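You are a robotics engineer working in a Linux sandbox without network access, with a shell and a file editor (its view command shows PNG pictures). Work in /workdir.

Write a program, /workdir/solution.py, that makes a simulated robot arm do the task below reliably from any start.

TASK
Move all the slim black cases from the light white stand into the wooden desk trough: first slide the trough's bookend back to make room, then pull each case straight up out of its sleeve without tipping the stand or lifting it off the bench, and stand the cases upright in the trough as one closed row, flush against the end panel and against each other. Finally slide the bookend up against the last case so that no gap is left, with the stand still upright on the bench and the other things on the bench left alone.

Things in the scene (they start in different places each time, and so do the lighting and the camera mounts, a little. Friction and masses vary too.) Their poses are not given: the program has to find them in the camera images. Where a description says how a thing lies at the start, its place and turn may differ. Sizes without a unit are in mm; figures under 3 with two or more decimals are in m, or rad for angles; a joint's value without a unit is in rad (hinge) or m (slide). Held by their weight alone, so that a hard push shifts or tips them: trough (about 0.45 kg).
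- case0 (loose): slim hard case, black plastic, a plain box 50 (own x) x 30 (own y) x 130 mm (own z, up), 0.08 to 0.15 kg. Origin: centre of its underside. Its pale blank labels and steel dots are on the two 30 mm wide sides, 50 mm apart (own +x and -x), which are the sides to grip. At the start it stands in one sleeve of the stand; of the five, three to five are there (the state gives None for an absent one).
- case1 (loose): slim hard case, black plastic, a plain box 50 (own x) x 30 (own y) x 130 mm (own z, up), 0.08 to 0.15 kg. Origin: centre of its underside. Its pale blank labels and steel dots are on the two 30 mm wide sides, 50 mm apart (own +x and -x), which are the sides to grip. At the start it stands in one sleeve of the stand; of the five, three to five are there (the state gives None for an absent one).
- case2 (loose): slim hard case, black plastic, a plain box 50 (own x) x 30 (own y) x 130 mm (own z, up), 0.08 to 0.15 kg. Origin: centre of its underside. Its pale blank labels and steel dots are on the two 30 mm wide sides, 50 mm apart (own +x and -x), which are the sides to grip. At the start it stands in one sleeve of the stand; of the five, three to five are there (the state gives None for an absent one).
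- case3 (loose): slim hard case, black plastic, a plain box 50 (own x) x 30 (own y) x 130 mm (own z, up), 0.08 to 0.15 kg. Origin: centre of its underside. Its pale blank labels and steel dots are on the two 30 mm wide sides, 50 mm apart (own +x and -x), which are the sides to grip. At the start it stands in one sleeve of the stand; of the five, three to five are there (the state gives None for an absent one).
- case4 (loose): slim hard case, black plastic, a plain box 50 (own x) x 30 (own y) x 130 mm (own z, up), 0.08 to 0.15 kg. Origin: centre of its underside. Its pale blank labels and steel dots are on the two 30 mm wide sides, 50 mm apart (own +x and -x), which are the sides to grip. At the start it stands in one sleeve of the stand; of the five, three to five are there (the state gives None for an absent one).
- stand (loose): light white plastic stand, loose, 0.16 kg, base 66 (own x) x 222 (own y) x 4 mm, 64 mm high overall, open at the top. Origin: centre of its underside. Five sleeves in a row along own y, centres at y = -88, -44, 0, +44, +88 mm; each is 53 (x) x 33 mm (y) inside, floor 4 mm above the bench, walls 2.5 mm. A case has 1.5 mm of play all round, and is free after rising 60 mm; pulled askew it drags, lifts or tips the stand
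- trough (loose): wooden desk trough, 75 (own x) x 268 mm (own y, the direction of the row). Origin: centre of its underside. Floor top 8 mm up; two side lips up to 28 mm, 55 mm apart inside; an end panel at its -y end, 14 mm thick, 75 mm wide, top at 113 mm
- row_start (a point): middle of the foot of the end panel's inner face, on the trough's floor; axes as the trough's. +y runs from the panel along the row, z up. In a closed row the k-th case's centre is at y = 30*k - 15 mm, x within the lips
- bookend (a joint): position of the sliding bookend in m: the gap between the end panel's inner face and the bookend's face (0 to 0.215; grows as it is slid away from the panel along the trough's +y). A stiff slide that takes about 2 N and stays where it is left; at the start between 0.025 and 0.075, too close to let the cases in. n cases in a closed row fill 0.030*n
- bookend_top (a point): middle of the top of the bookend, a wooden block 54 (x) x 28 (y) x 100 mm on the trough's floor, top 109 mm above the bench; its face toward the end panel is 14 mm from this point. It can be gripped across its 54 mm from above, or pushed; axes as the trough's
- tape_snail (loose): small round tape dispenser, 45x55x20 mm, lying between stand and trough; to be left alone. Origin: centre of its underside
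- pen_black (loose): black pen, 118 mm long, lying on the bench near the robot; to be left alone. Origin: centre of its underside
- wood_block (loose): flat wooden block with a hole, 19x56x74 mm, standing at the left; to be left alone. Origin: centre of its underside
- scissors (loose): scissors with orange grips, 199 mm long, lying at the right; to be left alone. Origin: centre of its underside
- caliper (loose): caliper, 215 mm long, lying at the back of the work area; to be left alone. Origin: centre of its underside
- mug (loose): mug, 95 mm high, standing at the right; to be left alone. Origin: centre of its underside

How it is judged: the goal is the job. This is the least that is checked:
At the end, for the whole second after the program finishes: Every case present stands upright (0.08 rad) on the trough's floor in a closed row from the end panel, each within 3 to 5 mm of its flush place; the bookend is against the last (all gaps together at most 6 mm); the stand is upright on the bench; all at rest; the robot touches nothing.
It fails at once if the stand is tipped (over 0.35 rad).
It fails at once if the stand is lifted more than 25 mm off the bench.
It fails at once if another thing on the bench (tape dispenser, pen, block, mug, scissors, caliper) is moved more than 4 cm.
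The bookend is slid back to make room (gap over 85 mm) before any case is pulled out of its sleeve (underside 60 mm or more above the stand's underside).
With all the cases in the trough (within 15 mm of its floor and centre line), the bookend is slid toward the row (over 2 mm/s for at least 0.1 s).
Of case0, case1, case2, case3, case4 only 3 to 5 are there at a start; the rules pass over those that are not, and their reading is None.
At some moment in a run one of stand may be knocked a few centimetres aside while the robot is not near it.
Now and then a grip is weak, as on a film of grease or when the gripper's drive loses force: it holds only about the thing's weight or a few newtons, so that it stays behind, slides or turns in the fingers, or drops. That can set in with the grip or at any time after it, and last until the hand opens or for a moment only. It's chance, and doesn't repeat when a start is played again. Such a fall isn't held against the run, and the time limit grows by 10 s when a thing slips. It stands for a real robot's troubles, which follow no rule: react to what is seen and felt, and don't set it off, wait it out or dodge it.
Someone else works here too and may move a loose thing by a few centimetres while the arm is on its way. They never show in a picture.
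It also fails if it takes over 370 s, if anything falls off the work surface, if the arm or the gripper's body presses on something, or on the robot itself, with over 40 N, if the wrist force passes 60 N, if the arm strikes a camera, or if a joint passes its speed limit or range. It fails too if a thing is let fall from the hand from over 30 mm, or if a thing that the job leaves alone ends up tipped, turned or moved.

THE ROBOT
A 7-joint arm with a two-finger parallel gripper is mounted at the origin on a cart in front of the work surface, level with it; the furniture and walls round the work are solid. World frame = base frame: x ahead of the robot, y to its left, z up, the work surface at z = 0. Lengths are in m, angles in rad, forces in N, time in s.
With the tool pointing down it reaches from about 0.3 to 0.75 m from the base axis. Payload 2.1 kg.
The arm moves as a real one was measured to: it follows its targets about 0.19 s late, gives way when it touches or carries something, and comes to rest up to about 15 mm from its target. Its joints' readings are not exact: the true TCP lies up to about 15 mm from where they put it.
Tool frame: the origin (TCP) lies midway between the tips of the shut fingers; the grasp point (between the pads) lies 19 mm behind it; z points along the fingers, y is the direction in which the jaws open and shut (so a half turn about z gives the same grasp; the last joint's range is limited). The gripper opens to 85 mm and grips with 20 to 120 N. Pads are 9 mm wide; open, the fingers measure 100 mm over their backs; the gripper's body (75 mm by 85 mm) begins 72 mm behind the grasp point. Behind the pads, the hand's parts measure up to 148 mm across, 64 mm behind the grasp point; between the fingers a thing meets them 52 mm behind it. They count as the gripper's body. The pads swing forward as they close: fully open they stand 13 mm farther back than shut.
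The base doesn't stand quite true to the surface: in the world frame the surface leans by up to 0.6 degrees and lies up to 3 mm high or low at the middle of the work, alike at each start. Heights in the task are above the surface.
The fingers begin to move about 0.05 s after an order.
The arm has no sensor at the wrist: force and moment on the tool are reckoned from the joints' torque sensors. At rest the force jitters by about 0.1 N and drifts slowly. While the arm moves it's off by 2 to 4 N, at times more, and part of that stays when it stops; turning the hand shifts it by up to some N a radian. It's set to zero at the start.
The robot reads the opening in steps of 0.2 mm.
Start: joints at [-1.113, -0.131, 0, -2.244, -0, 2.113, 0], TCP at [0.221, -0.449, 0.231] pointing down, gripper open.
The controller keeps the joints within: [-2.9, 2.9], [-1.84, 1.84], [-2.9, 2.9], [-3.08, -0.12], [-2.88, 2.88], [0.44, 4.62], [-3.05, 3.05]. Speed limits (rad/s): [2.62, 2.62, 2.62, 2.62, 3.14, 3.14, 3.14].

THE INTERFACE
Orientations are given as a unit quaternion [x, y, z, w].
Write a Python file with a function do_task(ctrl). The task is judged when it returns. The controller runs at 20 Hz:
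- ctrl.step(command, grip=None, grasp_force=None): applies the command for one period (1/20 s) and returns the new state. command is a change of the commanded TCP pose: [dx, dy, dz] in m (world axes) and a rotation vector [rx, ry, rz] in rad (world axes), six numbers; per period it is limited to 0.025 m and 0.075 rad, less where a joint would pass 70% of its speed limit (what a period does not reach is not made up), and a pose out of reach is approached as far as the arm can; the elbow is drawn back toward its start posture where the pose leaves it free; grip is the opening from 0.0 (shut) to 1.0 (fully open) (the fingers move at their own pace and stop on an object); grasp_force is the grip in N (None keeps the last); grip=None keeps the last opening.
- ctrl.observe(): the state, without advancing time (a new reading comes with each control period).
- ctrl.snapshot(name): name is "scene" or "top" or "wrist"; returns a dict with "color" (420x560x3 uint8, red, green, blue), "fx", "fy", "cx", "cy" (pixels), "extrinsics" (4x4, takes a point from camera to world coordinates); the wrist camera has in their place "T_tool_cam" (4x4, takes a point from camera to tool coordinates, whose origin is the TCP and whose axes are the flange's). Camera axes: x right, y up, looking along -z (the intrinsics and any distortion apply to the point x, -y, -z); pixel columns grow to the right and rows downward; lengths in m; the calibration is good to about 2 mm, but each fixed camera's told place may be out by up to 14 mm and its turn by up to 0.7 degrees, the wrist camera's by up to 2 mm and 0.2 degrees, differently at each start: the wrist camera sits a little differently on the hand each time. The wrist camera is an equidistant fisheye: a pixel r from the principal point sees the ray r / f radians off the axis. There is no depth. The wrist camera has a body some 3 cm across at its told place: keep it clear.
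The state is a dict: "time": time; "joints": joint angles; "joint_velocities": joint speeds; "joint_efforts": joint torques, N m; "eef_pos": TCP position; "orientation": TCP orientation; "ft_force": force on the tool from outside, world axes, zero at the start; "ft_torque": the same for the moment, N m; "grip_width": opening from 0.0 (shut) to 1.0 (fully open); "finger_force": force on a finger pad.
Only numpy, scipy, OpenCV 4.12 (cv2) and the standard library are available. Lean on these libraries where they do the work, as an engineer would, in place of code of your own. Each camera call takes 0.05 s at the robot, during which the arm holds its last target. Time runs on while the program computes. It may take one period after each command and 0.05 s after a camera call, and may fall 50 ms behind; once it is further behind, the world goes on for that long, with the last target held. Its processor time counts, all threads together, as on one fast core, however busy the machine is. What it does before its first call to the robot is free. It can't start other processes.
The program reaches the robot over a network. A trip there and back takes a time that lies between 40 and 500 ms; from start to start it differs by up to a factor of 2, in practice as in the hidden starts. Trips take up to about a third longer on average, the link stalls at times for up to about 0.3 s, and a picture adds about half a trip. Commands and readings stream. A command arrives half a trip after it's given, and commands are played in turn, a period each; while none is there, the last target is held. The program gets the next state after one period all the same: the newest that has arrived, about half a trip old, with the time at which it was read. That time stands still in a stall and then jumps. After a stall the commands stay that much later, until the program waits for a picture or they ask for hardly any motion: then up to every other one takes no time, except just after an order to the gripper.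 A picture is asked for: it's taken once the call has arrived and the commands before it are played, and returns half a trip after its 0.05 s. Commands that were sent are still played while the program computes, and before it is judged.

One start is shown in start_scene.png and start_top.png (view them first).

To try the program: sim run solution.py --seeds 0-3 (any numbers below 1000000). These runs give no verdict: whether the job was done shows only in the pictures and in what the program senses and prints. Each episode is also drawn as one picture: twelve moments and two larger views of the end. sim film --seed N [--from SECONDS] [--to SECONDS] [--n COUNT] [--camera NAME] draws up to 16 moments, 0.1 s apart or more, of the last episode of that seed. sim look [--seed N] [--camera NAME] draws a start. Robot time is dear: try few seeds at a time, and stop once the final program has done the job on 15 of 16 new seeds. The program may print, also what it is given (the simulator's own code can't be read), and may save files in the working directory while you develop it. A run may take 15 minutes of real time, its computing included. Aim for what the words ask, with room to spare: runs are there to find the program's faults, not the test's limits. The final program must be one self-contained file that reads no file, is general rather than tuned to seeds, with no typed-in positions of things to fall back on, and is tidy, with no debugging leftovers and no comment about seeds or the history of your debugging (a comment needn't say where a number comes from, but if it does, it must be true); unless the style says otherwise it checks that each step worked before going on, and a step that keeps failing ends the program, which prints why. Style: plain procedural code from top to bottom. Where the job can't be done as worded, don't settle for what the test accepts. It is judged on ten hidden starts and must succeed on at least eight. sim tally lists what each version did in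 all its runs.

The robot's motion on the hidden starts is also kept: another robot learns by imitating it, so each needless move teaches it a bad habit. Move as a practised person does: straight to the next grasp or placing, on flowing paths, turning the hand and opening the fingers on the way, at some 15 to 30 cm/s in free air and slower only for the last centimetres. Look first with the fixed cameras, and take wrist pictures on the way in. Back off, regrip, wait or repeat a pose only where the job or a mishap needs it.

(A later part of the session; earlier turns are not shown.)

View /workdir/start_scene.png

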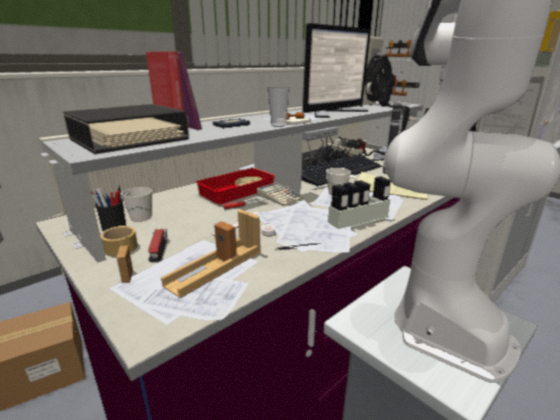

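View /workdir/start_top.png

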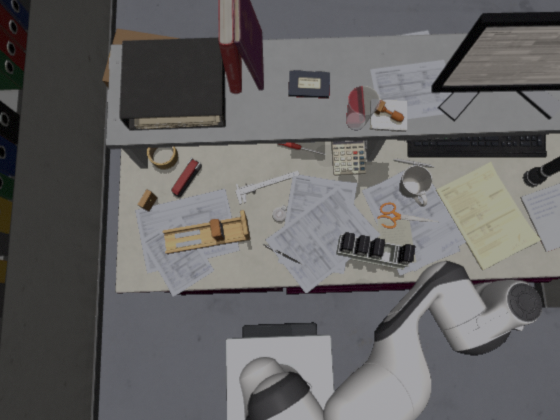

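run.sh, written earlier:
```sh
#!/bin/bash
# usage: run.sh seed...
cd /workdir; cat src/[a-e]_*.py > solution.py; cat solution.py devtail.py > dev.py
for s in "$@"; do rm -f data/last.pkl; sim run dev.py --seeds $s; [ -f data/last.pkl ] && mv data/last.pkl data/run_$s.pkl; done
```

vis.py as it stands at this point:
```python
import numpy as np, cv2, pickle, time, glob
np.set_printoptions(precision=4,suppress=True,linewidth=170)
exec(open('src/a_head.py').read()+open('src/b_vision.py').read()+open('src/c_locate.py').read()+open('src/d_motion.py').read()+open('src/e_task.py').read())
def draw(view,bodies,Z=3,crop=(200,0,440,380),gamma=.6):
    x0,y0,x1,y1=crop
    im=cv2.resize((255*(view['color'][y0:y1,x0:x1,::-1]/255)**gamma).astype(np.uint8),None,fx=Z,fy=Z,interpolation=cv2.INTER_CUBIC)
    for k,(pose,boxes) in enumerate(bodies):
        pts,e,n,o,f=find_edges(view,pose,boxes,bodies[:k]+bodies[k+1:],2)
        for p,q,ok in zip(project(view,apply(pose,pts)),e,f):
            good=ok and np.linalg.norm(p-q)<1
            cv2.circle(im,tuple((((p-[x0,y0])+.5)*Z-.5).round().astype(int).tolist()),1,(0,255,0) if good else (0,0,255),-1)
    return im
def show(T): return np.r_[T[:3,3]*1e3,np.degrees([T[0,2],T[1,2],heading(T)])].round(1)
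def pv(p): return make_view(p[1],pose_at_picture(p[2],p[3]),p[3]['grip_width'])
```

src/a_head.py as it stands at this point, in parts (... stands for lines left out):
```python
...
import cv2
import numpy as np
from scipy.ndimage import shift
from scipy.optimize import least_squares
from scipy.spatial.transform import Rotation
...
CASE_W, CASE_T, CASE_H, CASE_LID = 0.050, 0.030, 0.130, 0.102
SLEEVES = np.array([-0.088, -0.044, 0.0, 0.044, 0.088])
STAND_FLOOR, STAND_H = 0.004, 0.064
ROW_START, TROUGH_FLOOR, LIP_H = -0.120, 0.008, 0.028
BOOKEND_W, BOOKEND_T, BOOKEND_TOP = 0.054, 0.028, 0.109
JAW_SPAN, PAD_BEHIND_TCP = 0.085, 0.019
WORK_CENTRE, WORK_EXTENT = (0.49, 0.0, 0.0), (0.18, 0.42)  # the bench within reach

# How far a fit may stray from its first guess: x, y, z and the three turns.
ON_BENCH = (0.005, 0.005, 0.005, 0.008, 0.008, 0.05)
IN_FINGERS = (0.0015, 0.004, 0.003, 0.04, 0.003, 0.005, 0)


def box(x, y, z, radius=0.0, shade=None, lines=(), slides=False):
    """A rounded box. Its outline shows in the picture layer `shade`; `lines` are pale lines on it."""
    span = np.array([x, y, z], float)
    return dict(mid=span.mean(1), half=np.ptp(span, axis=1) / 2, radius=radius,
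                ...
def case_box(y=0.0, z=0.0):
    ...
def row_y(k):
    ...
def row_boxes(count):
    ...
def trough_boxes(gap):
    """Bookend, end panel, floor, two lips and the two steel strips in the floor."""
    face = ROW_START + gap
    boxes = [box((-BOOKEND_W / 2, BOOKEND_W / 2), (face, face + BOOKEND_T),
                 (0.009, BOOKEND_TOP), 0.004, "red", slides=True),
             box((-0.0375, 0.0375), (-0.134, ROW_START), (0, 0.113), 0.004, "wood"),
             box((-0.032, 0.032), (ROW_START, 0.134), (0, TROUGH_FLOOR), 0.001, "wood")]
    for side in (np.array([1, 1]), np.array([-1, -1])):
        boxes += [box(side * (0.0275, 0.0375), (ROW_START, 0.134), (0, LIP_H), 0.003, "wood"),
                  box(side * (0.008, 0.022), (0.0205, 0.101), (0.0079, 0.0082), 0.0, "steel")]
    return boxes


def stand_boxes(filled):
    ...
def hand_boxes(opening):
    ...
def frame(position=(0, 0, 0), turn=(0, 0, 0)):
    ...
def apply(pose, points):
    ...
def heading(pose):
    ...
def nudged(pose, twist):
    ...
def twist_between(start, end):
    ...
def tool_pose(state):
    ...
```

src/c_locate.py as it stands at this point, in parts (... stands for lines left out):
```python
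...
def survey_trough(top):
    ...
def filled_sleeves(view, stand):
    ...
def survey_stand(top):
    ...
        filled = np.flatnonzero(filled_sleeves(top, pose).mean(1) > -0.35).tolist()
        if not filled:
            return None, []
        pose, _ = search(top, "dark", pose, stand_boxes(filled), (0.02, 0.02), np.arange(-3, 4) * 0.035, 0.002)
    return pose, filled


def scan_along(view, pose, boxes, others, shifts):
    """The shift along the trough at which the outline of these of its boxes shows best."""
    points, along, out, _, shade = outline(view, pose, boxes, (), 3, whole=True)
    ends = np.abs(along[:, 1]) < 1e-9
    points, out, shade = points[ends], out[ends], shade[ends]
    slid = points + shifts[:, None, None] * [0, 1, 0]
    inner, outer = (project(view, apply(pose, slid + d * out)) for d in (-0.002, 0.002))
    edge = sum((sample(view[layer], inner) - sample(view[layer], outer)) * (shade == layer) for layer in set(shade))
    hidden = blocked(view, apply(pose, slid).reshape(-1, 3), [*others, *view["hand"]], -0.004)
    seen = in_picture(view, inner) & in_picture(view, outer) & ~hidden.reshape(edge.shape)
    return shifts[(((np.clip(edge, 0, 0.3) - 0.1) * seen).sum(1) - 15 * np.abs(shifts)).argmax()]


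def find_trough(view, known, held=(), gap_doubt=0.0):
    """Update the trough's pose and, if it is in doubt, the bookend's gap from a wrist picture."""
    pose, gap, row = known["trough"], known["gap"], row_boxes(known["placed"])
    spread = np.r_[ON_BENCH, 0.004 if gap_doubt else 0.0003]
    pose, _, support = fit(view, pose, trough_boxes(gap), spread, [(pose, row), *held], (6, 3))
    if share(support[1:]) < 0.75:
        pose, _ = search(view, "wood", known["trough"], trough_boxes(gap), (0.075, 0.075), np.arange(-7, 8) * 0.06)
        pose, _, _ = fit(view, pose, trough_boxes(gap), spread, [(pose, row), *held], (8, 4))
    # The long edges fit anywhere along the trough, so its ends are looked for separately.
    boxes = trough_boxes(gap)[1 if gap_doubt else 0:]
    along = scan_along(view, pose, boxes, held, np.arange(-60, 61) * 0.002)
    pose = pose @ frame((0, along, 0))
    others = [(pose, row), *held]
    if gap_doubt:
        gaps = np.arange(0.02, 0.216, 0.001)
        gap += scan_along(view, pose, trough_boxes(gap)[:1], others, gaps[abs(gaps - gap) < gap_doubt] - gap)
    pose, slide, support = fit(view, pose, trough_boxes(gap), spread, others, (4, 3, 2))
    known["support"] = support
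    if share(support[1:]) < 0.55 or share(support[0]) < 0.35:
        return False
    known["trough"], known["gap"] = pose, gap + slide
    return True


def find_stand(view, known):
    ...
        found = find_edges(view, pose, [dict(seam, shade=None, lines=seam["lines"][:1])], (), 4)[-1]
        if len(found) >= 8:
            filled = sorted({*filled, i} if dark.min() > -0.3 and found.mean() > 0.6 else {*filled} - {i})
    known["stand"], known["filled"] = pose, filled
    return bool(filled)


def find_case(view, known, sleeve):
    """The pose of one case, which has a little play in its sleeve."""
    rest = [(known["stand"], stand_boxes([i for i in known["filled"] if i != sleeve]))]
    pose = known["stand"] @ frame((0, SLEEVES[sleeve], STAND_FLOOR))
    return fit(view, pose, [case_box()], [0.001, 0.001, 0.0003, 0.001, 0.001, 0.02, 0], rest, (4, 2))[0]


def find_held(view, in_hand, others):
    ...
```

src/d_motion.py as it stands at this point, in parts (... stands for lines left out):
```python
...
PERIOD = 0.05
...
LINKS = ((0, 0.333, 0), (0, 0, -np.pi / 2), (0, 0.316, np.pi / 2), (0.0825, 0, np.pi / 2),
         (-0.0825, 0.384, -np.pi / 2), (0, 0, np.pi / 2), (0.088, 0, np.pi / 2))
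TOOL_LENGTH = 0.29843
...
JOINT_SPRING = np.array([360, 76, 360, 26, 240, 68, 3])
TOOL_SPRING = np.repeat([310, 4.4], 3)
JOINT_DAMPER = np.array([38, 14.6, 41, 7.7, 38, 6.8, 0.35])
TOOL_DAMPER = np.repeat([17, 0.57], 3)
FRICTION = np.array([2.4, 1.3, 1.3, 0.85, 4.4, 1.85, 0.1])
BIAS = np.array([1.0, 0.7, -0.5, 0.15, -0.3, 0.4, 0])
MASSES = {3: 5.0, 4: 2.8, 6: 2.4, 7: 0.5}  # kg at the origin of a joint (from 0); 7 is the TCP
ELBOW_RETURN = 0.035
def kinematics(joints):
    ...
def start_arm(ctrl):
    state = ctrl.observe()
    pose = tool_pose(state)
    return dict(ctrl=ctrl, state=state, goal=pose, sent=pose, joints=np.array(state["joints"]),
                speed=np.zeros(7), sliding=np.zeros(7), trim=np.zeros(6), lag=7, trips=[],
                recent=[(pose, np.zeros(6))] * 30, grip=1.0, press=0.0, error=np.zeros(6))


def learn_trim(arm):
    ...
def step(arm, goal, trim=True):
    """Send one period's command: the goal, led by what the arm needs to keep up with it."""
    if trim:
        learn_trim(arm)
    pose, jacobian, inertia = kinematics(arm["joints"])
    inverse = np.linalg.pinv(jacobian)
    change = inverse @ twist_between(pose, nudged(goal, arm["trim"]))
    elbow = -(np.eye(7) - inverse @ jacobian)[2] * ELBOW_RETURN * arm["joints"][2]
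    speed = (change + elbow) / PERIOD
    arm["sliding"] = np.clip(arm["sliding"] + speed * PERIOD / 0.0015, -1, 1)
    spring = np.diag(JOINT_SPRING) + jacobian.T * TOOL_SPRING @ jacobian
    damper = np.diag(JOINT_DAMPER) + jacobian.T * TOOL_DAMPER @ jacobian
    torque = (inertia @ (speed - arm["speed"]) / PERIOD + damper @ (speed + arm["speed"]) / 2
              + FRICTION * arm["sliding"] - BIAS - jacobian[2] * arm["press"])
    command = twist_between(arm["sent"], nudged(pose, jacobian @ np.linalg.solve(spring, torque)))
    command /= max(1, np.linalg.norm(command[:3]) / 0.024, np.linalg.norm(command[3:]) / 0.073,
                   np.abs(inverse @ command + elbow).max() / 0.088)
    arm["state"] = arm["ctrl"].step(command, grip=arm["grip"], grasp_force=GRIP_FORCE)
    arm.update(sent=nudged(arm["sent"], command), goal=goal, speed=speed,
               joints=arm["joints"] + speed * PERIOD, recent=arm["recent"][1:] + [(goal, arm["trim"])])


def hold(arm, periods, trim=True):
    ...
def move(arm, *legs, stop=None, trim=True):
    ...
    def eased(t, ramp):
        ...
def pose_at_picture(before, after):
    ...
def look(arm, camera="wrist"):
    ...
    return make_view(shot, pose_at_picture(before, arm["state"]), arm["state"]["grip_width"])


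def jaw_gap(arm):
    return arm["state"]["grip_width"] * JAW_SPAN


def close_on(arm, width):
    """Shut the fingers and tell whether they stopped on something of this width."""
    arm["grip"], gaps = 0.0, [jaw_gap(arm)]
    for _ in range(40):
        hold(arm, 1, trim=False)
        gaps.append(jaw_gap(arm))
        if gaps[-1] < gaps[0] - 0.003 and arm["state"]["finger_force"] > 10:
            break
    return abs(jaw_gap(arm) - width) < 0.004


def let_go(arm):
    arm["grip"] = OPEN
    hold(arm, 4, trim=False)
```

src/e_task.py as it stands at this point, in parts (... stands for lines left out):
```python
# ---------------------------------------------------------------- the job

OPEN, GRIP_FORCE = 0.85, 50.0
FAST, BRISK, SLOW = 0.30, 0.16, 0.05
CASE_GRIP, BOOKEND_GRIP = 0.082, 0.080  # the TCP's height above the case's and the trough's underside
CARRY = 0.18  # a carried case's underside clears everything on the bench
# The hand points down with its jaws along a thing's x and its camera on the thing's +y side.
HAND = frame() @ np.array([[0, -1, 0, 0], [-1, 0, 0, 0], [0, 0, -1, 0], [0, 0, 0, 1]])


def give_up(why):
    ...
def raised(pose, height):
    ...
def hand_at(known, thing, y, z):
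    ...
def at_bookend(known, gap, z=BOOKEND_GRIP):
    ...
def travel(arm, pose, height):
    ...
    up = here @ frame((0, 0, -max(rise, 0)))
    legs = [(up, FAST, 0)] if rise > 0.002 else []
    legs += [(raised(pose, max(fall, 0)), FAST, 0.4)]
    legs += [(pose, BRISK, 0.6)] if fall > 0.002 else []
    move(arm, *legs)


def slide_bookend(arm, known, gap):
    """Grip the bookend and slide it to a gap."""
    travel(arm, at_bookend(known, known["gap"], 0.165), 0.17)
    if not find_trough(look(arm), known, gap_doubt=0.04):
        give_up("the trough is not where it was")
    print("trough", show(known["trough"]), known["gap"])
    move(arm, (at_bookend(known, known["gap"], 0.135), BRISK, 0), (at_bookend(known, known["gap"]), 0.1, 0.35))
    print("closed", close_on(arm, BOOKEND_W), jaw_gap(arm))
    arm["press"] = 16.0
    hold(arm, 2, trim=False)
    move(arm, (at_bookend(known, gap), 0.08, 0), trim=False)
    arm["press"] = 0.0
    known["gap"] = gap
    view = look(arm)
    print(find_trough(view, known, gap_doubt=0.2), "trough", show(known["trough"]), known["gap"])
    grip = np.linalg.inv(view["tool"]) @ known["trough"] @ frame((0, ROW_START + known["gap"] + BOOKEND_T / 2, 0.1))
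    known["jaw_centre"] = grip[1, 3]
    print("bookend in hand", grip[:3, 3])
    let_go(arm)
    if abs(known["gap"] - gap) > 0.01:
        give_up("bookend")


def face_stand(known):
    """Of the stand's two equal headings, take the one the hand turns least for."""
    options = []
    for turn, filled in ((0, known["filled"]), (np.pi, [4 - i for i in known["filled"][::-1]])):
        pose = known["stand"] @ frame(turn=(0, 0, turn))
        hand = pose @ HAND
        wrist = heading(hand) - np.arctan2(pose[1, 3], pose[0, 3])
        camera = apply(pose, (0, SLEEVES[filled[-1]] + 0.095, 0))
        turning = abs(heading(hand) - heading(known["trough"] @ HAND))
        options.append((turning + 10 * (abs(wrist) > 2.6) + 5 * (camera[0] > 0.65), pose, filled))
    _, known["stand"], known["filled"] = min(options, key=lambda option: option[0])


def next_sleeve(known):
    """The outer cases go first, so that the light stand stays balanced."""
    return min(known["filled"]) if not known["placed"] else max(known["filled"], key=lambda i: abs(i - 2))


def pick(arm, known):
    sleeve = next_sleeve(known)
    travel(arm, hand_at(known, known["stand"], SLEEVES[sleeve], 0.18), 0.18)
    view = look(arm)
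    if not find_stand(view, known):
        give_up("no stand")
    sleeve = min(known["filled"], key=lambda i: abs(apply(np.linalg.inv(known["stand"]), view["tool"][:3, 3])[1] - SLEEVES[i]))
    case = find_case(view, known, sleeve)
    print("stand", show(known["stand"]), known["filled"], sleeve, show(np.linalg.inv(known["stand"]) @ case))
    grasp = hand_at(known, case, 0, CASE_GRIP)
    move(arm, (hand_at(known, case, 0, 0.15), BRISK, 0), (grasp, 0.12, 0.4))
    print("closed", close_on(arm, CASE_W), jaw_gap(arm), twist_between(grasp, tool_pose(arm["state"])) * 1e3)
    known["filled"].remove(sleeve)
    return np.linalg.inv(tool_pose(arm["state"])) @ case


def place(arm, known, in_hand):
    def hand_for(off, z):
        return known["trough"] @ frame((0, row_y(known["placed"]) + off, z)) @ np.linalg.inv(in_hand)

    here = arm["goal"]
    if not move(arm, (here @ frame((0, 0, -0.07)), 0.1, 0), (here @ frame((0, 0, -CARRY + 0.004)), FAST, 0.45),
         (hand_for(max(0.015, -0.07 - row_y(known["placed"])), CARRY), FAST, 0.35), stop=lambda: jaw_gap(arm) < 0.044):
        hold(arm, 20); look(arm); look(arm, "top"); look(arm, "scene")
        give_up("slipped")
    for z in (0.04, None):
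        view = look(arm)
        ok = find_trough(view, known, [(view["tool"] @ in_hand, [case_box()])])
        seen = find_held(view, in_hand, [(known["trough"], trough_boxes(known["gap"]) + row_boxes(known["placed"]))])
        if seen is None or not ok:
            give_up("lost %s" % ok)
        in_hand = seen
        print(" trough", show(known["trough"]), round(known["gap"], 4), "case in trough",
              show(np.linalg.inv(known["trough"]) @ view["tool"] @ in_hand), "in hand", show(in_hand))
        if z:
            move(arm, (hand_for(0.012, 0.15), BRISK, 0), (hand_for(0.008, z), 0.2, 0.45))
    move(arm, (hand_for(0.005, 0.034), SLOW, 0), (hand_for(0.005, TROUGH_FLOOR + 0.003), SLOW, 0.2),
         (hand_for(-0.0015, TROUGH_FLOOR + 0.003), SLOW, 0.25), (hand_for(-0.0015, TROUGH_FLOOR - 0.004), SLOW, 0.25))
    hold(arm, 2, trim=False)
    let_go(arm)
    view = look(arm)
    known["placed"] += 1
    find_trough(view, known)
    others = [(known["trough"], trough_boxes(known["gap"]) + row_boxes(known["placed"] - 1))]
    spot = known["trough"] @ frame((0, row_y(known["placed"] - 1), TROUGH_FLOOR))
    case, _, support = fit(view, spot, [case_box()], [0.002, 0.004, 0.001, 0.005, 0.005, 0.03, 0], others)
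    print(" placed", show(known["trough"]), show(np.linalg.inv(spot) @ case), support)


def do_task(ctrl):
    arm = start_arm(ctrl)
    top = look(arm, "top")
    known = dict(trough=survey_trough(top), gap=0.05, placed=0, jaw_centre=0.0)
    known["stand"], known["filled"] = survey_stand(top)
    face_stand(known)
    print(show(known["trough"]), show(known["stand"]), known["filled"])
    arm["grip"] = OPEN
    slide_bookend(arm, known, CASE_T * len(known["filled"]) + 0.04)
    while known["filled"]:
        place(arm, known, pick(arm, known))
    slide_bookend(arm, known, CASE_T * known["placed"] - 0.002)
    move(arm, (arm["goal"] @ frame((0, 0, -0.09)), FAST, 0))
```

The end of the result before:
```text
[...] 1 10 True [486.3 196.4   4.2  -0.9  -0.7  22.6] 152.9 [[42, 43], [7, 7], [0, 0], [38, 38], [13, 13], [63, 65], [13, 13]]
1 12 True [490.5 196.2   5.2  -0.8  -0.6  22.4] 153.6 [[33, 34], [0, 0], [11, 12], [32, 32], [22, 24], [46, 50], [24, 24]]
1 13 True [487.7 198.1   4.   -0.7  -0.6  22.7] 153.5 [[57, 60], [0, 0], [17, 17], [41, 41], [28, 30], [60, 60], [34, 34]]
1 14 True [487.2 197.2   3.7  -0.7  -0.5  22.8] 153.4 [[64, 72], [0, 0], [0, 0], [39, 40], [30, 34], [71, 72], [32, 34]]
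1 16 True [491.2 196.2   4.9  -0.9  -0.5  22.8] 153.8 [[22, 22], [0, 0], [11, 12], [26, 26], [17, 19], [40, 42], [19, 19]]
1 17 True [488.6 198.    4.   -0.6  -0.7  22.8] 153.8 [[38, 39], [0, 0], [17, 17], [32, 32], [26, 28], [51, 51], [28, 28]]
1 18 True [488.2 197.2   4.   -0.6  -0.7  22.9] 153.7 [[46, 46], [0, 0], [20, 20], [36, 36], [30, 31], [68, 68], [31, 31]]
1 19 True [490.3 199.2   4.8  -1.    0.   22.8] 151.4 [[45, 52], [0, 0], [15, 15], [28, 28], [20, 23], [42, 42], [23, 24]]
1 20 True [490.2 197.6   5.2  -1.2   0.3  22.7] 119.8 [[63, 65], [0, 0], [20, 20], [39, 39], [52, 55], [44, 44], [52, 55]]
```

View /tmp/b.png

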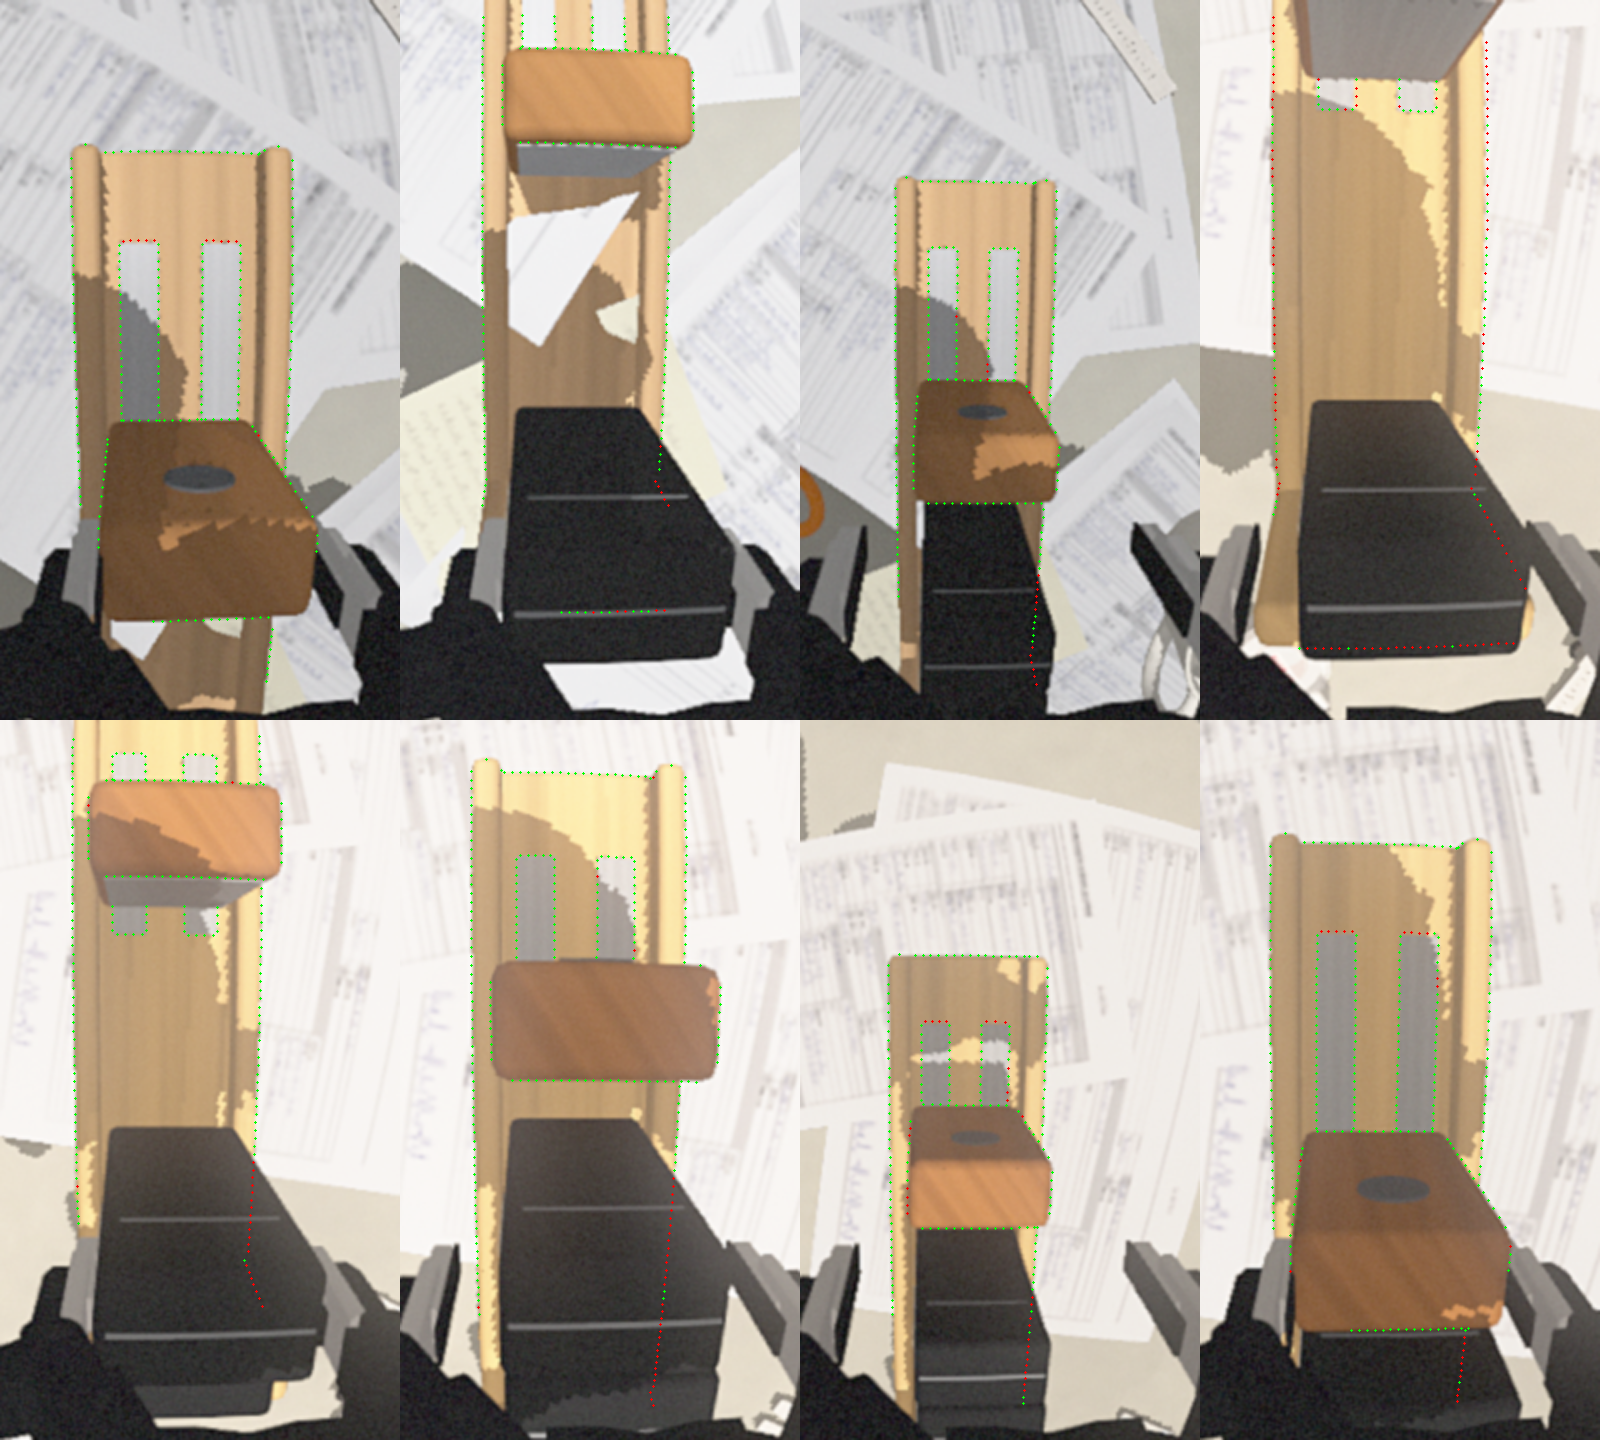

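```bash
cd /workdir; python3 - <<'E'
s=open('src/a_head.py').read()
s=s.replace("(0.0205, 0.101)","(0.020, 0.100)")
s=s.replace('''ON_BENCH = (0.005, 0.005, 0.005, 0.008, 0.008, 0.05)
''','''FIRST_SIGHT = (0.005, 0.005, 0.006, 0.008, 0.008, 0.05)
SEEN_BEFORE = (0.005, 0.005, 0.002, 0.001, 0.001, 0.05)
''')
open('src/a_head.py','w').write(s)
s=open('src/c_locate.py').read()
s=s.replace('''def scan_along(view, pose, boxes, others, shifts):''','''def scan_along(view, pose, boxes, row, others, shifts):''').replace("outline(view, pose, boxes, (), 3, whole=True)","outline(view, pose, boxes, row, 3, whole=True)")
a=s.index('def find_trough');b=s.index('def find_case')
s=s[:a]+'''def find_trough(view, known, held=(), place_doubt=0.12, gap_doubt=0.0):
    """Update the trough's pose and, if it is in doubt, the bookend's gap from a wrist picture."""
    pose, gap, row = known["trough"], known["gap"], row_boxes(known["placed"])
    spread = np.r_[FIRST_SIGHT, 0.004] if gap_doubt else np.r_[SEEN_BEFORE, 0.0003]
    pose, _, support = fit(view, pose, trough_boxes(gap), spread, [(pose, row), *held], (6, 3))
    if share(support[1:]) < 0.75:
        pose, _ = search(view, "wood", known["trough"], trough_boxes(gap), (0.075, 0.075), np.arange(-7, 8) * 0.06)
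        pose, _, _ = fit(view, pose, trough_boxes(gap), spread, [(pose, row), *held], (8, 4))
    # The long edges fit anywhere along the trough, so its ends are looked for separately.
    along = scan_along(view, pose, trough_boxes(gap)[1 if gap_doubt else 0:], [(pose, row)], held,
                       np.arange(-place_doubt, place_doubt, 0.002))
    pose = pose @ frame((0, along, 0))
    others = [(pose, row), *held]
    if gap_doubt:
        gaps = np.arange(0.02, 0.216, 0.001)
        gap += scan_along(view, pose, trough_boxes(gap)[:1], (), others, gaps[abs(gaps - gap) < gap_doubt] - gap)
    pose, slide, support = fit(view, pose, trough_boxes(gap), spread, others, (4, 3, 2))
    known["support"] = support
    if share(support[1:]) < 0.55 or (support[0, 1] > 15 and share(support[0]) < 0.35):
        return False
    known["trough"], known["gap"] = pose, gap + slide
    return True


def find_stand(view, known):
    """Update the stand's pose and its filled sleeves from a wrist picture."""
    filled, spread = known["filled"], SEEN_BEFORE if known["stand_seen"] else FIRST_SIGHT
    pose, _ = search(view, "dark", known["stand"], stand_boxes(filled), (0.075, 0.075), np.arange(-7, 8) * 0.07)
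    pose, _, support = fit(view, pose, stand_boxes(filled), (*spread, 0), reaches=(8, 4, 3))
    known["support"] = support
    if max(map(share, support[1:])) < 0.6:
        return False
    if not known["stand_seen"]:
        # The cases alone do not tell which sleeves they are in; the rim does.
        options = []
        for by in range(-min(filled), len(SLEEVES) - max(filled)):
            slid, sleeves = pose @ frame((0, SLEEVES[2] - SLEEVES[1], 0) * np.array(-by)), [i + by for i in filled]
            _, _, _, owner, found = find_edges(view, slid, stand_boxes(sleeves), (), 2)
            options.append((np.sum(found[owner == 0] - 0.4), slid, sleeves))
        _, pose, filled = max(options, key=lambda option: option[0])
        print("  shifts", [(round(o[0], 1), o[2]) for o in options])
    # A sleeve in view holds a case if a dark top with a pale seam shows above it.
    for i, dark in enumerate(filled_sleeves(view, pose)):
        seam = case_box(SLEEVES[i], STAND_FLOOR)
        found = find_edges(view, pose, [dict(seam, shade=None, lines=seam["lines"][:1])], (), 4)[-1]
        if len(found) >= 8:
            filled = sorted({*filled, i} if dark.min() > -0.3 and found.mean() > 0.6 else {*filled} - {i})
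    known.update(stand=pose, filled=filled, stand_seen=True)
    return True


'''+s[b:]
open('src/c_locate.py','w').write(s)

s=open('src/d_motion.py').read()
s=s.replace('press=0.0,','push=np.zeros(3),').replace('- jacobian[2] * arm["press"])','+ arm["push"] @ jacobian[:3])')
a=s.index('def close_on')
s=s[:a]+'''def close_on(arm, width):
    """Shut the fingers and tell whether they grip something of this width firmly."""
    arm["grip"], opening, stopped = 0.0, jaw_gap(arm), 0
    for _ in range(40):
        gap = jaw_gap(arm)
        hold(arm, 1, trim=False)
        stopped += jaw_gap(arm) < opening - 0.003 and abs(jaw_gap(arm) - gap) < 0.0005
        if arm["state"]["finger_force"] > GRIP_FORCE / 2 or stopped > 8:
            break
    return abs(jaw_gap(arm) - width) < 0.005 and arm["state"]["finger_force"] > GRIP_FORCE / 2


def let_go(arm):
    arm["grip"], arm["push"] = OPEN, np.zeros(3)
    hold(arm, 3, trim=False)


def bump(arm, limit=12.0):
    """A stop test for `move`: has the upward force on the tool grown by `limit`?"""
    rest = arm["state"]["ft_force"][2]
    return lambda: arm["state"]["ft_force"][2] - rest > limit


'''
open('src/d_motion.py','w').write(s)

s=open('src/e_task.py').read()
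a=s.index('def slide_bookend');b=s.index('def face_stand')
s=s[:a]+'''def slide_bookend(arm, known, gap, slack):
    """Grip the bookend and slide it to within `slack` of a gap."""
    for _ in range(TRIES):
        travel(arm, at_bookend(known, known["gap"], 0.17), 0.175)
        if not find_trough(look(arm), known, gap_doubt=0.04):
            give_up("the trough is not where it was")
        print("trough", show(known["trough"]), round(known["gap"], 4))
        down = move(arm, (at_bookend(known, known["gap"], 0.14), BRISK, 0), (at_bookend(known, known["gap"]), 0.12, 0.4), stop=bump(arm))
        if down and close_on(arm, BOOKEND_W):
            # Pressing down keeps the light trough from sliding along with the bookend.
            way = np.sign(gap - known["gap"])
            arm["push"] = known["trough"][:3, :3] @ (0, 3.5 * way, -16.0)
            hold(arm, 2, trim=False)
            move(arm, (at_bookend(known, gap + 0.003 * way), 0.08, 0), trim=False)
            arm["push"], known["gap"] = np.zeros(3), gap
            view = look(arm)
            seen = find_trough(view, known, gap_doubt=0.2)
            grip = apply(np.linalg.inv(view["tool"]) @ known["trough"], (0, ROW_START + known["gap"] + BOOKEND_T / 2, 0.1))
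            print(seen, "trough", show(known["trough"]), round(known["gap"], 4), "bookend in hand", grip)
            if seen and abs(known["gap"] - gap) < slack:
                known["jaw_centre"] = grip[1]
                let_go(arm)
                return
        let_go(arm)
    give_up("the bookend does not slide to its place")


'''+s[b:]
a=s.index('def next_sleeve')
s=s[:a]+'''def next_sleeve(known):
    """The outer cases go first, so that the light stand stays balanced."""
    return max(known["filled"], key=lambda i: abs(i - 2))


def pick(arm, known):
    sleeve = next_sleeve(known)
    travel(arm, hand_at(known, known["stand"], SLEEVES[sleeve], 0.185), 0.185)
    view = look(arm)
    if not find_stand(view, known):
        give_up("no stand")
    sleeve = min(known["filled"], key=lambda i: abs(apply(np.linalg.inv(known["stand"]), view["tool"][:3, 3])[1] - SLEEVES[i]) - 0.03 * abs(i - 2))
    case = find_case(view, known, sleeve)
    print("stand", show(known["stand"]), known["filled"], sleeve, show(np.linalg.inv(known["stand"]) @ case), known["support"].astype(int).tolist())
    grasp = hand_at(known, case, 0, CASE_GRIP)
    move(arm, (hand_at(known, case, 0, 0.15), BRISK, 0), (grasp, 0.12, 0.4))
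    print("closed", close_on(arm, CASE_W), jaw_gap(arm), twist_between(grasp, tool_pose(arm["state"])) * 1e3)
    known["filled"].remove(sleeve)
    arm["push"] = np.array([0, 0, CASE_WEIGHT])
    return np.linalg.inv(tool_pose(arm["state"])) @ case


def place(arm, known, in_hand):
    def hand_for(off, z):
        return known["trough"] @ frame((0, row_y(known["placed"]) + off, z)) @ np.linalg.inv(in_hand)

    here = arm["goal"]
    if not move(arm, (here @ frame((0, 0, -0.07)), 0.1, 0), (here @ frame((0, 0, -CARRY + 0.004)), FAST, 0.45),
         (hand_for(max(0.015, -0.07 - row_y(known["placed"])), CARRY), FAST, 0.35), stop=lambda: jaw_gap(arm) < 0.044):
        hold(arm, 20); look(arm); look(arm, "top"); look(arm, "scene")
        give_up("slipped")
    for z in (0.04, None):
        view = look(arm)
        ok = find_trough(view, known, [(view["tool"] @ in_hand, [case_box()])], 0.12 if z else 0.012)
        seen = find_held(view, in_hand, [(known["trough"], trough_boxes(known["gap"]) + row_boxes(known["placed"]))])
        if seen is None or not ok:
            give_up("lost %s" % ok)
        in_hand = seen
        print(" trough", show(known["trough"]), round(known["gap"], 4), "case in trough",
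              show(np.linalg.inv(known["trough"]) @ view["tool"] @ in_hand), "in hand", show(in_hand))
        if z:
            move(arm, (hand_for(0.012, 0.15), BRISK, 0), (hand_for(0.008, z), 0.2, 0.45))
    move(arm, (hand_for(0.005, 0.034), SLOW, 0), (hand_for(0.005, TROUGH_FLOOR + 0.003), SLOW, 0.2),
         (hand_for(-0.0015, TROUGH_FLOOR + 0.003), SLOW, 0.25), (hand_for(-0.0015, TROUGH_FLOOR - 0.003), SLOW, 0.25))
    let_go(arm)
    view = look(arm)
    known["placed"] += 1
    find_trough(view, known, (), 0.012)
    others = [(known["trough"], trough_boxes(known["gap"]) + row_boxes(known["placed"] - 1))]
    spot = known["trough"] @ frame((0, row_y(known["placed"] - 1), TROUGH_FLOOR))
    case, _, support = fit(view, spot, [case_box()], [0.002, 0.004, 0.001, 0.005, 0.005, 0.03, 0], others, (10, 5, 2))
    print(" placed", show(known["trough"]), show(np.linalg.inv(spot) @ case), support)


def do_task(ctrl):
    arm = start_arm(ctrl)
    top = look(arm, "top")
    known = dict(trough=survey_trough(top), gap=0.05, placed=0, jaw_centre=0.0, stand_seen=False)
    known["stand"], known["filled"] = survey_stand(top)
    face_stand(known)
    print(show(known["trough"]), show(known["stand"]), known["filled"])
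    arm["grip"] = OPEN
    slide_bookend(arm, known, CASE_T * len(known["filled"]) + 0.045, 0.015)
    while known["filled"]:
        place(arm, known, pick(arm, known))
    slide_bookend(arm, known, CASE_T * known["placed"], 0.002)
    move(arm, (arm["goal"] @ frame((0, 0, -0.09)), FAST, 0))
'''
s=s.replace("FAST, BRISK","TRIES, CASE_WEIGHT = 4, 1.1\nFAST, BRISK",1)
open('src/e_task.py','w').write(s)
E
./run.sh 2 3 4 5 6 2>&1 | grep -v "^1 run"
```

```text
seed 2: ran (35.03 s, 0.82 s of it while the program computed)
  peaks (forces smoothed over 0.04 s; joint_speed as a share of its limit): {'wrist_N': 14.14, 'joint_speed': 0.43}; upsets: ['trough was moved 19 mm at 2.1 s']
  printed:
    0.0 #0 [ 413.  -176.     0.     0.     0.   -18.1] [492.  134.    0.    0.    0.   34.1] [0, 1, 4]
    2.2 #1 trough [ 423.7 -196.7    4.7   -0.5    1.   -17.5] 0.0694
    5.7 #2 True trough [ 429.2 -194.     6.1   -1.     1.2  -17. ] 0.1363 bookend in hand [-0.003  -0.0014 -0.0215]
    8.5 #3   shifts [(np.float64(61.4), [0, 1, 4])]
    8.5 #3 stand [489.3 125.5   2.   -0.5   0.2  35.8] [0, 1, 4] 0 [ -0.1 -88.    4.1  -0.   -0.    0. ] [[114, 160], [68, 70], [51, 52], [26, 26]]
    10.5 #3 closed True 0.048826229508196727 [-0.4766 -0.0288 -0.1704  3.3459 -1.4641 -1.3287]
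    13.6 #4  trough [ 427.4 -196.6    5.5   -1.     1.2  -17.1] 0.1365 case in trough [ -1.5 -65.7 181.1   0.    0.2   0.2] in hand [ -1.5  -1.7  80.4  -0.5  -0.1 -90.1]
    15.3 #5  trough [ 424.7 -195.     5.4   -1.     1.2  -17.1] 0.1365 case in trough [  3.2 -98.2  38.6  -0.1   0.2  -0.1] in hand [ -1.2  -1.9  80.1  -0.7   0.  -90.1]
    17.3 #6  placed [ 423.7 -195.7    4.9   -0.9    1.2  -17. ] [ 1.2  0.9 -0.9  0.2  0.   0.1] [[107. 128.]]
    20.7 #7 stand [493.5 129.9   3.6  -0.5   0.2  36.1] [1, 4] 4 [-0.1 88.3  4.  -0.  -0.  -0.2] [[67, 124], [18, 18], [56, 57]]
    22.8 #7 closed True 0.048826229508196727 [ 0.2289 -1.1761 -0.2862 -0.8157 -2.9247 -1.12  ]
    26.2 #8  trough [ 427.6 -196.7    5.8   -0.9    1.2  -17.1] 0.1365 case in trough [ -5.9 -56.9 180.2   0.   -0.    0.2] in hand [ -3.7  -2.   80.6  -0.    0.  -90.1]
    27.9 #9  trough [ 425.7 -195.1    5.4   -0.9    1.2  -17.1] 0.1364 case in trough [  1.9 -68.   38.9  -0.1  -0.1  -0. ] in hand [ -3.8  -2.2  80.3   0.    0.1 -90. ]
    29.9 #10  placed [ 424.8 -195.1    5.1   -0.9    1.2  -17.1] [1.6 0.2 0.  0.2 0.  0.1] [[ 81. 110.]]
    Traceback (most recent call last):
      File "/workdir/dev.py", line 797, in do_task
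        try: _task(_C(ctrl))
             ~~~~~^^^^^^^^^^
      File "/workdir/dev.py", line 777, in do_task
        place(arm, known, pick(arm, known))
                          ~~~~^^^^^^^^^^^^
      File "/workdir/dev.py", line 723, in pick
        give_up("no stand")
        ~~~~~~~^^^^^^^^^^^^
      File "/workdir/dev.py", line 646, in give_up
        raise RuntimeError(why)
    RuntimeError: no stand
seed 2 drawn, picture: /workdir/pics/film_10_2.png
seed 3: ran (25.17 s, 0.73 s of it while the program computed)
  peaks (forces smoothed over 0.04 s; joint_speed as a share of its limit): {'wrist_N': 12.95, 'joint_speed': 0.31}; upsets: ['trough was moved 25 mm at 2.8 s']
  printed:
    0.0 #0 [395.  271.    0.    0.    0.    3.2] [ 528.  -198.     0.     0.     0.   -39.6] [0, 1, 2, 4]
    3.5 #1 trough [392.2 299.6   3.4  -0.7   0.1   5.1] 0.0297
    7.7 #2 True trough [395.5 306.8   5.3  -0.9  -0.1   6.1] 0.1649 bookend in hand [-0.0045 -0.0012 -0.0238]
    11.7 #3   shifts [(np.float64(14.0), [0, 1, 2, 4])]
    11.7 #3 stand [ 531.9 -192.4    5.9   -0.3    0.4  -38.8] [0, 1, 2, 3, 4] 0 [  0.2 -87.9   4.   -0.   -0.   -0.2] [[71, 150], [68, 71], [46, 52], [48, 66], [4, 6]]
    13.4 #3 closed True 0.04926217798594849 [-1.6337  0.8268 -0.7416  0.3511 -1.6781 -0.386 ]
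    17.0 #4  trough [396.4 303.8   5.8  -0.9  -0.1   6.2] 0.1652 case in trough [ -2.9 -68.8 180.3  -0.1   0.4  -0.2] in hand [ -0.1  -1.7  81.1  -0.3   0.  -90. ]
    18.8 #5  trough [392.9 303.9   5.1  -0.9  -0.1   6.2] 0.165 case in trough [  3.2 -97.8  38.5   0.1   0.   -0.1] in hand [ -0.1  -1.8  80.9  -0.3   0.1 -90. ]
    20.6 #6  placed [391.9 303.9   5.1  -0.9  -0.1   6.4] [ 0.9 -0.3 -0.5  0.   0.1 -0.3] [[104. 125.]]
    Traceback (most recent call last):
      File "/workdir/dev.py", line 797, in do_task
        try: _task(_C(ctrl))
             ~~~~~^^^^^^^^^^
      File "/workdir/dev.py", line 777, in do_task
        place(arm, known, pick(arm, known))
                          ~~~~^^^^^^^^^^^^
      File "/workdir/dev.py", line 723, in pick
        give_up("no stand")
        ~~~~~~~^^^^^^^^^^^^
      File "/workdir/dev.py", line 646, in give_up
        raise RuntimeError(why)
    RuntimeError: no stand
seed 3 drawn, picture: /workdir/pics/film_11_3.png
seed 4: ran (61.47 s, 1.34 s of it while the program computed)
  peaks (forces smoothed over 0.04 s; joint_speed as a share of its limit): {'wrist_N': 14.82, 'joint_speed': 0.4}
  printed:
    0.0 #0 [ 488.  -101.     0.     0.     0.   -20.1] [448.  268.    0.    0.    0.   34.1] [1, 2, 3, 4]
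    2.5 #1 trough [ 507.  -113.4    3.    -0.5    0.8  -17.8] 0.0575
    6.4 #2 True trough [ 513.  -110.6    5.    -0.9    1.   -17.3] 0.1656 bookend in hand [-0.0023 -0.001  -0.0219]
    9.8 #3   shifts [(np.float64(-23.2), [0, 1, 2, 3]), (np.float64(0.6), [1, 2, 3, 4])]
    9.8 #3 stand [466.7 272.8   4.1  -0.2   0.   34.5] [1, 2, 3, 4] 4 [-0.1 88.2  4.  -0.  -0.   0.1] [[16, 51], [0, 0], [20, 20], [39, 39], [43, 44]]
    11.5 #3 closed True 0.048826229508196727 [-0.4967 -0.6272 -0.6508  1.0624 -0.1361  0.3311]
    15.2 #4  trough [ 510.5 -113.     5.1   -0.9    1.   -17.3] 0.1658 case in trough [  0.2 -66.4 178.1   0.    0.1   0.1] in hand [ -0.8  -1.9  82.3  -0.2   0.1 -89.9]
    16.8 #5  trough [ 507.7 -112.1    3.4   -0.9    1.   -17.3] 0.1656 case in trough [  1.5 -96.9  38.8  -0.   -0.2  -0.1] in hand [ -0.8  -2.1  82.6  -0.1   0.2 -89.9]
    18.6 #6  placed [ 507.  -111.8    3.3   -0.9    1.   -17.1] [ 0.7 -0.3 -0.5  0.1 -0.   0. ] [[106. 128.]]
    21.8 #7 stand [464.6 268.5   3.   -0.2   0.   34.4] [1, 2, 3] 1 [ -0.  -43.9   4.   -0.   -0.   -0. ] [[25, 148], [69, 69], [49, 50], [52, 80]]
    23.6 #7 closed True 0.048826229508196727 [ 0.0423 -0.1713  0.0831  2.4611 -1.0196 -1.1608]
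    26.9 #8  trough [ 510.7 -114.     3.6   -0.9    1.   -17.2] 0.1657 case in trough [ -5.9 -58.7 180.4  -0.    0.6   0.2] in hand [ -1.1  -1.1  81.1  -0.8  -0.1 -90. ]
    28.3 #9  trough [ 508.4 -112.8    4.1   -0.9    1.   -17.2] 0.1656 case in trough [  2.5 -67.7  38.2  -0.1  -0.2  -0.1] in hand [ -1.3  -1.5  81.2  -0.6   0.  -90. ]
    30.3 #10  placed [ 507.5 -113.3    3.3   -0.9    1.   -17. ] [ 0.7  0.1  0.1  0.1  0.  -0. ] [[ 80. 103.]]
    33.5 #11 stand [466.7 271.2   3.1  -0.2   0.   34.8] [2, 3] 3 [-0.1 44.3  4.  -0.  -0.  -0.2] [[90, 154], [63, 63], [54, 55]]
    35.4 #11 closed True 0.048826229508196727 [ 0.184  -1.0384 -0.187  -0.0692 -2.1878  0.6564]
    38.8 #12  trough [ 511.6 -114.3    3.7   -0.9    1.   -17.1] 0.1655 case in trough [ -6.6 -28.6 181.6   0.    0.3   0.1] in hand [ -2.3  -1.4  80.9  -0.3  -0.  -89.9]
    40.4 #13  trough [ 509.5 -113.1    4.4   -0.8    1.   -17.1] 0.1657 case in trough [  3.  -37.4  39.1  -0.2  -0.1  -0. ] in hand [ -2.3  -1.8  80.5  -0.3   0.1 -89.9]
    42.4 #14  placed [ 508.  -113.7    4.    -0.8    1.   -17. ] [ 1.4  0.3  0.1  0.  -0.  -0.1] [[ 84. 104.]]
    45.4 #15 stand [466.5 269.6   2.   -0.2   0.   34.3] [2] 2 [-0.5  0.4  4.  -0.  -0.  -0.2] [[111, 204], [68, 69]]
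    47.2 #15 closed True 0.048826229508196727 [ 0.1596 -0.1721  0.6841  2.8283 -1.581  -1.1005]
    50.4 #16  trough [ 512.1 -115.7    5.6   -0.8    1.   -17. ] 0.1656 case in trough [ -6.5   1.6 183.6   0.1   0.3   0.2] in hand [ -1.6  -1.3  80.6  -0.6  -0.1 -90.1]
    52.1 #17  trough [ 509.9 -113.7    5.    -0.8    1.   -17. ] 0.1657 case in trough [ 2.2 -8.4 41.2 -0.   0.  -0. ] in hand [ -1.6  -1.7  80.2  -0.5   0.  -90.1]
    53.9 #18  placed [ 509.1 -113.7    4.4   -0.8    1.   -17. ] [ 1.3  0.1 -0.2  0.4 -0.1  0.1] [[ 87. 108.]]
    55.6 #19 trough [ 513.1 -114.5    5.7   -0.9    1.1  -17.2] 0.1656
    58.5 #20 True trough [ 511.2 -114.7    5.    -1.     1.3  -17.3] 0.1199 bookend in hand [-0.0053 -0.0009 -0.0196]
seed 4 drawn, picture: /workdir/pics/film_12_4.png
seed 5: ran (60.17 s, 1.43 s of it while the program computed)
  peaks (forces smoothed over 0.04 s; joint_speed as a share of its limit): {'wrist_N': 13.16, 'joint_speed': 0.49}; upsets: ['stand knocked at 22.8 s']
  printed:
    0.0 #0 [495.  163.    0.    0.    0.   -9.8] [ 544.  -284.     0.     0.     0.    42.1] [0, 1, 2, 3, 4]
    3.5 #1 trough [506.6 163.2   3.1  -0.8   0.6  -8.7] 0.0502
    7.9 #2 True trough [511.2 166.4   3.9  -1.    0.2  -7.9] 0.1954 bookend in hand [-0.0018 -0.0017 -0.0215]
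    11.8 #3   shifts [(np.float64(-1.4), [0, 1, 2, 3, 4])]
    11.8 #3 stand [ 553.9 -289.6    5.1   -0.4    0.6   42.6] [0, 1, 2, 3, 4] 0 [  0.1 -88.    4.    0.   -0.   -0.2] [[26, 111], [58, 58], [45, 46], [58, 58], [44, 47], [15, 20]]
    13.7 #3 closed True 0.048826229508196727 [-1.1334  0.6489  1.245  -1.6323 -1.6536 -0.6787]
    17.2 #4  trough [510.4 162.6   4.5  -1.    0.2  -8. ] 0.1955 case in trough [ -1.4 -66.7 180.4  -0.    0.7   0. ] in hand [  2.   -1.7  81.8  -0.7   0.  -90. ]
    18.8 #5  trough [507.1 164.9   4.2  -1.    0.2  -7.9] 0.1955 case in trough [  4.1 -98.1  37.8   0.   -0.2  -0.1] in hand [  1.9  -1.7  81.6  -0.7   0.  -90. ]
    20.8 #6  placed [506.  164.7   3.7  -1.    0.2  -7.8] [ 0.5  0.2 -0.6 -0.   0.2 -0. ] [[104. 125.]]
    23.3 #7 stand [ 557.8 -285.5    6.3   -0.4    0.6   42.7] [1, 2, 3, 4] 4 [ 0.  88.2  4.   0.  -0.  -0.1] [[16, 54], [1, 1], [23, 23], [39, 40], [43, 43]]
    25.1 #7 closed True 0.048826229508196727 [ 0.1244  0.4068  0.5192 -0.8629 -2.4974 -0.9902]
    28.1 #8  trough [510.  162.4   4.2  -1.    0.2  -7.8] 0.1955 case in trough [ -6.5 -58.2 179.    0.    0.8  -0.1] in hand [  0.8  -1.8  81.9  -0.6  -0.  -90.1]
    29.7 #9  trough [507.6 163.7   3.7  -1.1   0.2  -7.9] 0.1953 case in trough [  1.9 -67.6  38.5   0.1  -0.2   0.1] in hand [  0.6  -1.8  81.8  -0.4   0.  -90. ]
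    31.7 #10  placed [506.7 164.3   4.1  -1.1   0.2  -7.8] [ 0.6  0.2 -0.2  0.   0.1 -0.2] [[ 81. 102.]]
    34.7 #11 stand [ 555.2 -289.1    6.3   -0.5    0.6   42.7] [1, 2, 3] 1 [ -0.  -43.9   4.    0.   -0.    0.1] [[27, 148], [68, 69], [49, 50], [52, 65]]
    36.6 #11 closed True 0.04926217798594849 [-0.8772  0.3114  1.0717  0.2266 -2.398  -1.387 ]
    40.0 #12  trough [511.5 162.1   4.2  -1.1   0.3  -7.8] 0.1956 case in trough [ -6.9 -29.7 183.3  -0.    0.6  -0. ] in hand [  0.3  -1.6  83.3  -0.6  -0.1 -90. ]
    41.8 #13  trough [508.2 163.6   3.8  -1.1   0.3  -7.8] 0.1955 case in trough [  3.7 -37.8  41.2   0.   -0.2   0.1] in hand [  0.3  -1.6  83.2  -0.5  -0.1 -90. ]
    43.6 #14  placed [507.3 163.9   3.6  -1.1   0.2  -7.8] [ 1.   0.5  0.2  0.  -0.  -0. ] [[ 79. 101.]]
    46.5 #15 stand [ 557.2 -286.7    6.4   -0.5    0.6   42.7] [2, 3] 3 [-0.  44.3  4.  -0.  -0.   0. ] [[93, 152], [63, 63], [55, 55]]
    48.3 #15 closed True 0.048826229508196727 [-0.2895  0.0938  0.791  -2.1423 -1.756  -1.3403]
    51.7 #16  trough [512.  162.2   4.4  -1.1   0.3  -7.7] 0.1954 case in trough [ -6.    2.2 180.3  -0.    0.5  -0.3] in hand [  0.4  -1.9  82.5  -0.5   0.1 -90. ]
    53.2 #17  trough [509.1 163.9   4.   -1.1   0.3  -7.8] 0.1955 case in trough [ 2.1 -8.7 38.1  0.1 -0.1  0.1] in hand [  0.4  -2.   82.4  -0.3   0.1 -90. ]
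    55.1 #18  placed [508.4 164.3   3.9  -1.1   0.3  -7.8] [-0.   0.3  0.   0.1 -0.  -0.1] [[ 80. 101.]]
    Traceback (most recent call last):
      File "/workdir/dev.py", line 797, in do_task
        try: _task(_C(ctrl))
             ~~~~~^^^^^^^^^^
      File "/workdir/dev.py", line 777, in do_task
        place(arm, known, pick(arm, known))
                          ~~~~^^^^^^^^^^^^
      File "/workdir/dev.py", line 723, in pick
        give_up("no stand")
        ~~~~~~~^^^^^^^^^^^^
      File "/workdir/dev.py", line 646, in give_up
        raise RuntimeError(why)
    RuntimeError: no stand
seed 5 drawn, picture: /workdir/pics/film_13_5.png
seed 6: ran (23.25 s, 0.7 s of it while the program computed)
  peaks (forces smoothed over 0.04 s; joint_speed as a share of its limit): {'wrist_N': 16.13, 'joint_speed': 0.35}; upsets: ['stand knocked at 8.6 s']
  printed:
    0.0 #0 [ 500.  -207.     0.     0.     0.    -4.7] [524.  196.    0.    0.    0.   -7.5] [0, 2, 4]
    2.4 #1 trough [ 503.4 -209.7    5.7   -0.5    0.8   -4.4] 0.0464
    6.1 #2 True trough [ 508.7 -206.9    8.    -0.9    1.1   -3.6] 0.138 bookend in hand [-0.002  -0.0017 -0.0212]
    8.9 #3   shifts [(np.float64(28.6), [0, 2, 4])]
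    8.9 #3 stand [538.1 198.6   5.2  -0.4   0.4  -6.6] [0, 2, 3, 4] 0 [ -0.2 -88.    4.   -0.   -0.   -0. ] [[111, 188], [58, 59], [43, 57], [18, 19]]
    10.7 #3 closed True 0.048826229508196727 [-0.8232 -0.7354 -0.9766 -0.0158  0.181   0.9524]
    13.9 #4  trough [ 506.1 -210.1    7.    -0.9    1.1   -3.7] 0.1381 case in trough [  1.7 -64.9 184.6   0.    0.    0.3] in hand [ -2.4  -1.8  80.2   0.   -0.  -90. ]
    15.6 #5  trough [ 504.1 -208.6    7.    -0.9    1.1   -3.7] 0.1381 case in trough [  1.2 -96.7  38.9  -0.   -0.2   0.1] in hand [ -2.2  -2.   80.7   0.1  -0.  -90.1]
    17.6 #6  placed [ 503.2 -209.7    6.7   -0.9    1.1   -3.7] [ 1.   1.2 -0.5  0.3  0.  -0.2] [[111. 132.]]
    Traceback (most recent call last):
      File "/workdir/dev.py", line 797, in do_task
        try: _task(_C(ctrl))
             ~~~~~^^^^^^^^^^
      File "/workdir/dev.py", line 777, in do_task
        place(arm, known, pick(arm, known))
                          ~~~~^^^^^^^^^^^^
      File "/workdir/dev.py", line 723, in pick
        give_up("no stand")
        ~~~~~~~^^^^^^^^^^^^
      File "/workdir/dev.py", line 646, in give_up
        raise RuntimeError(why)
    RuntimeError: no stand
seed 6 drawn, picture: /workdir/pics/film_14_6.png
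```

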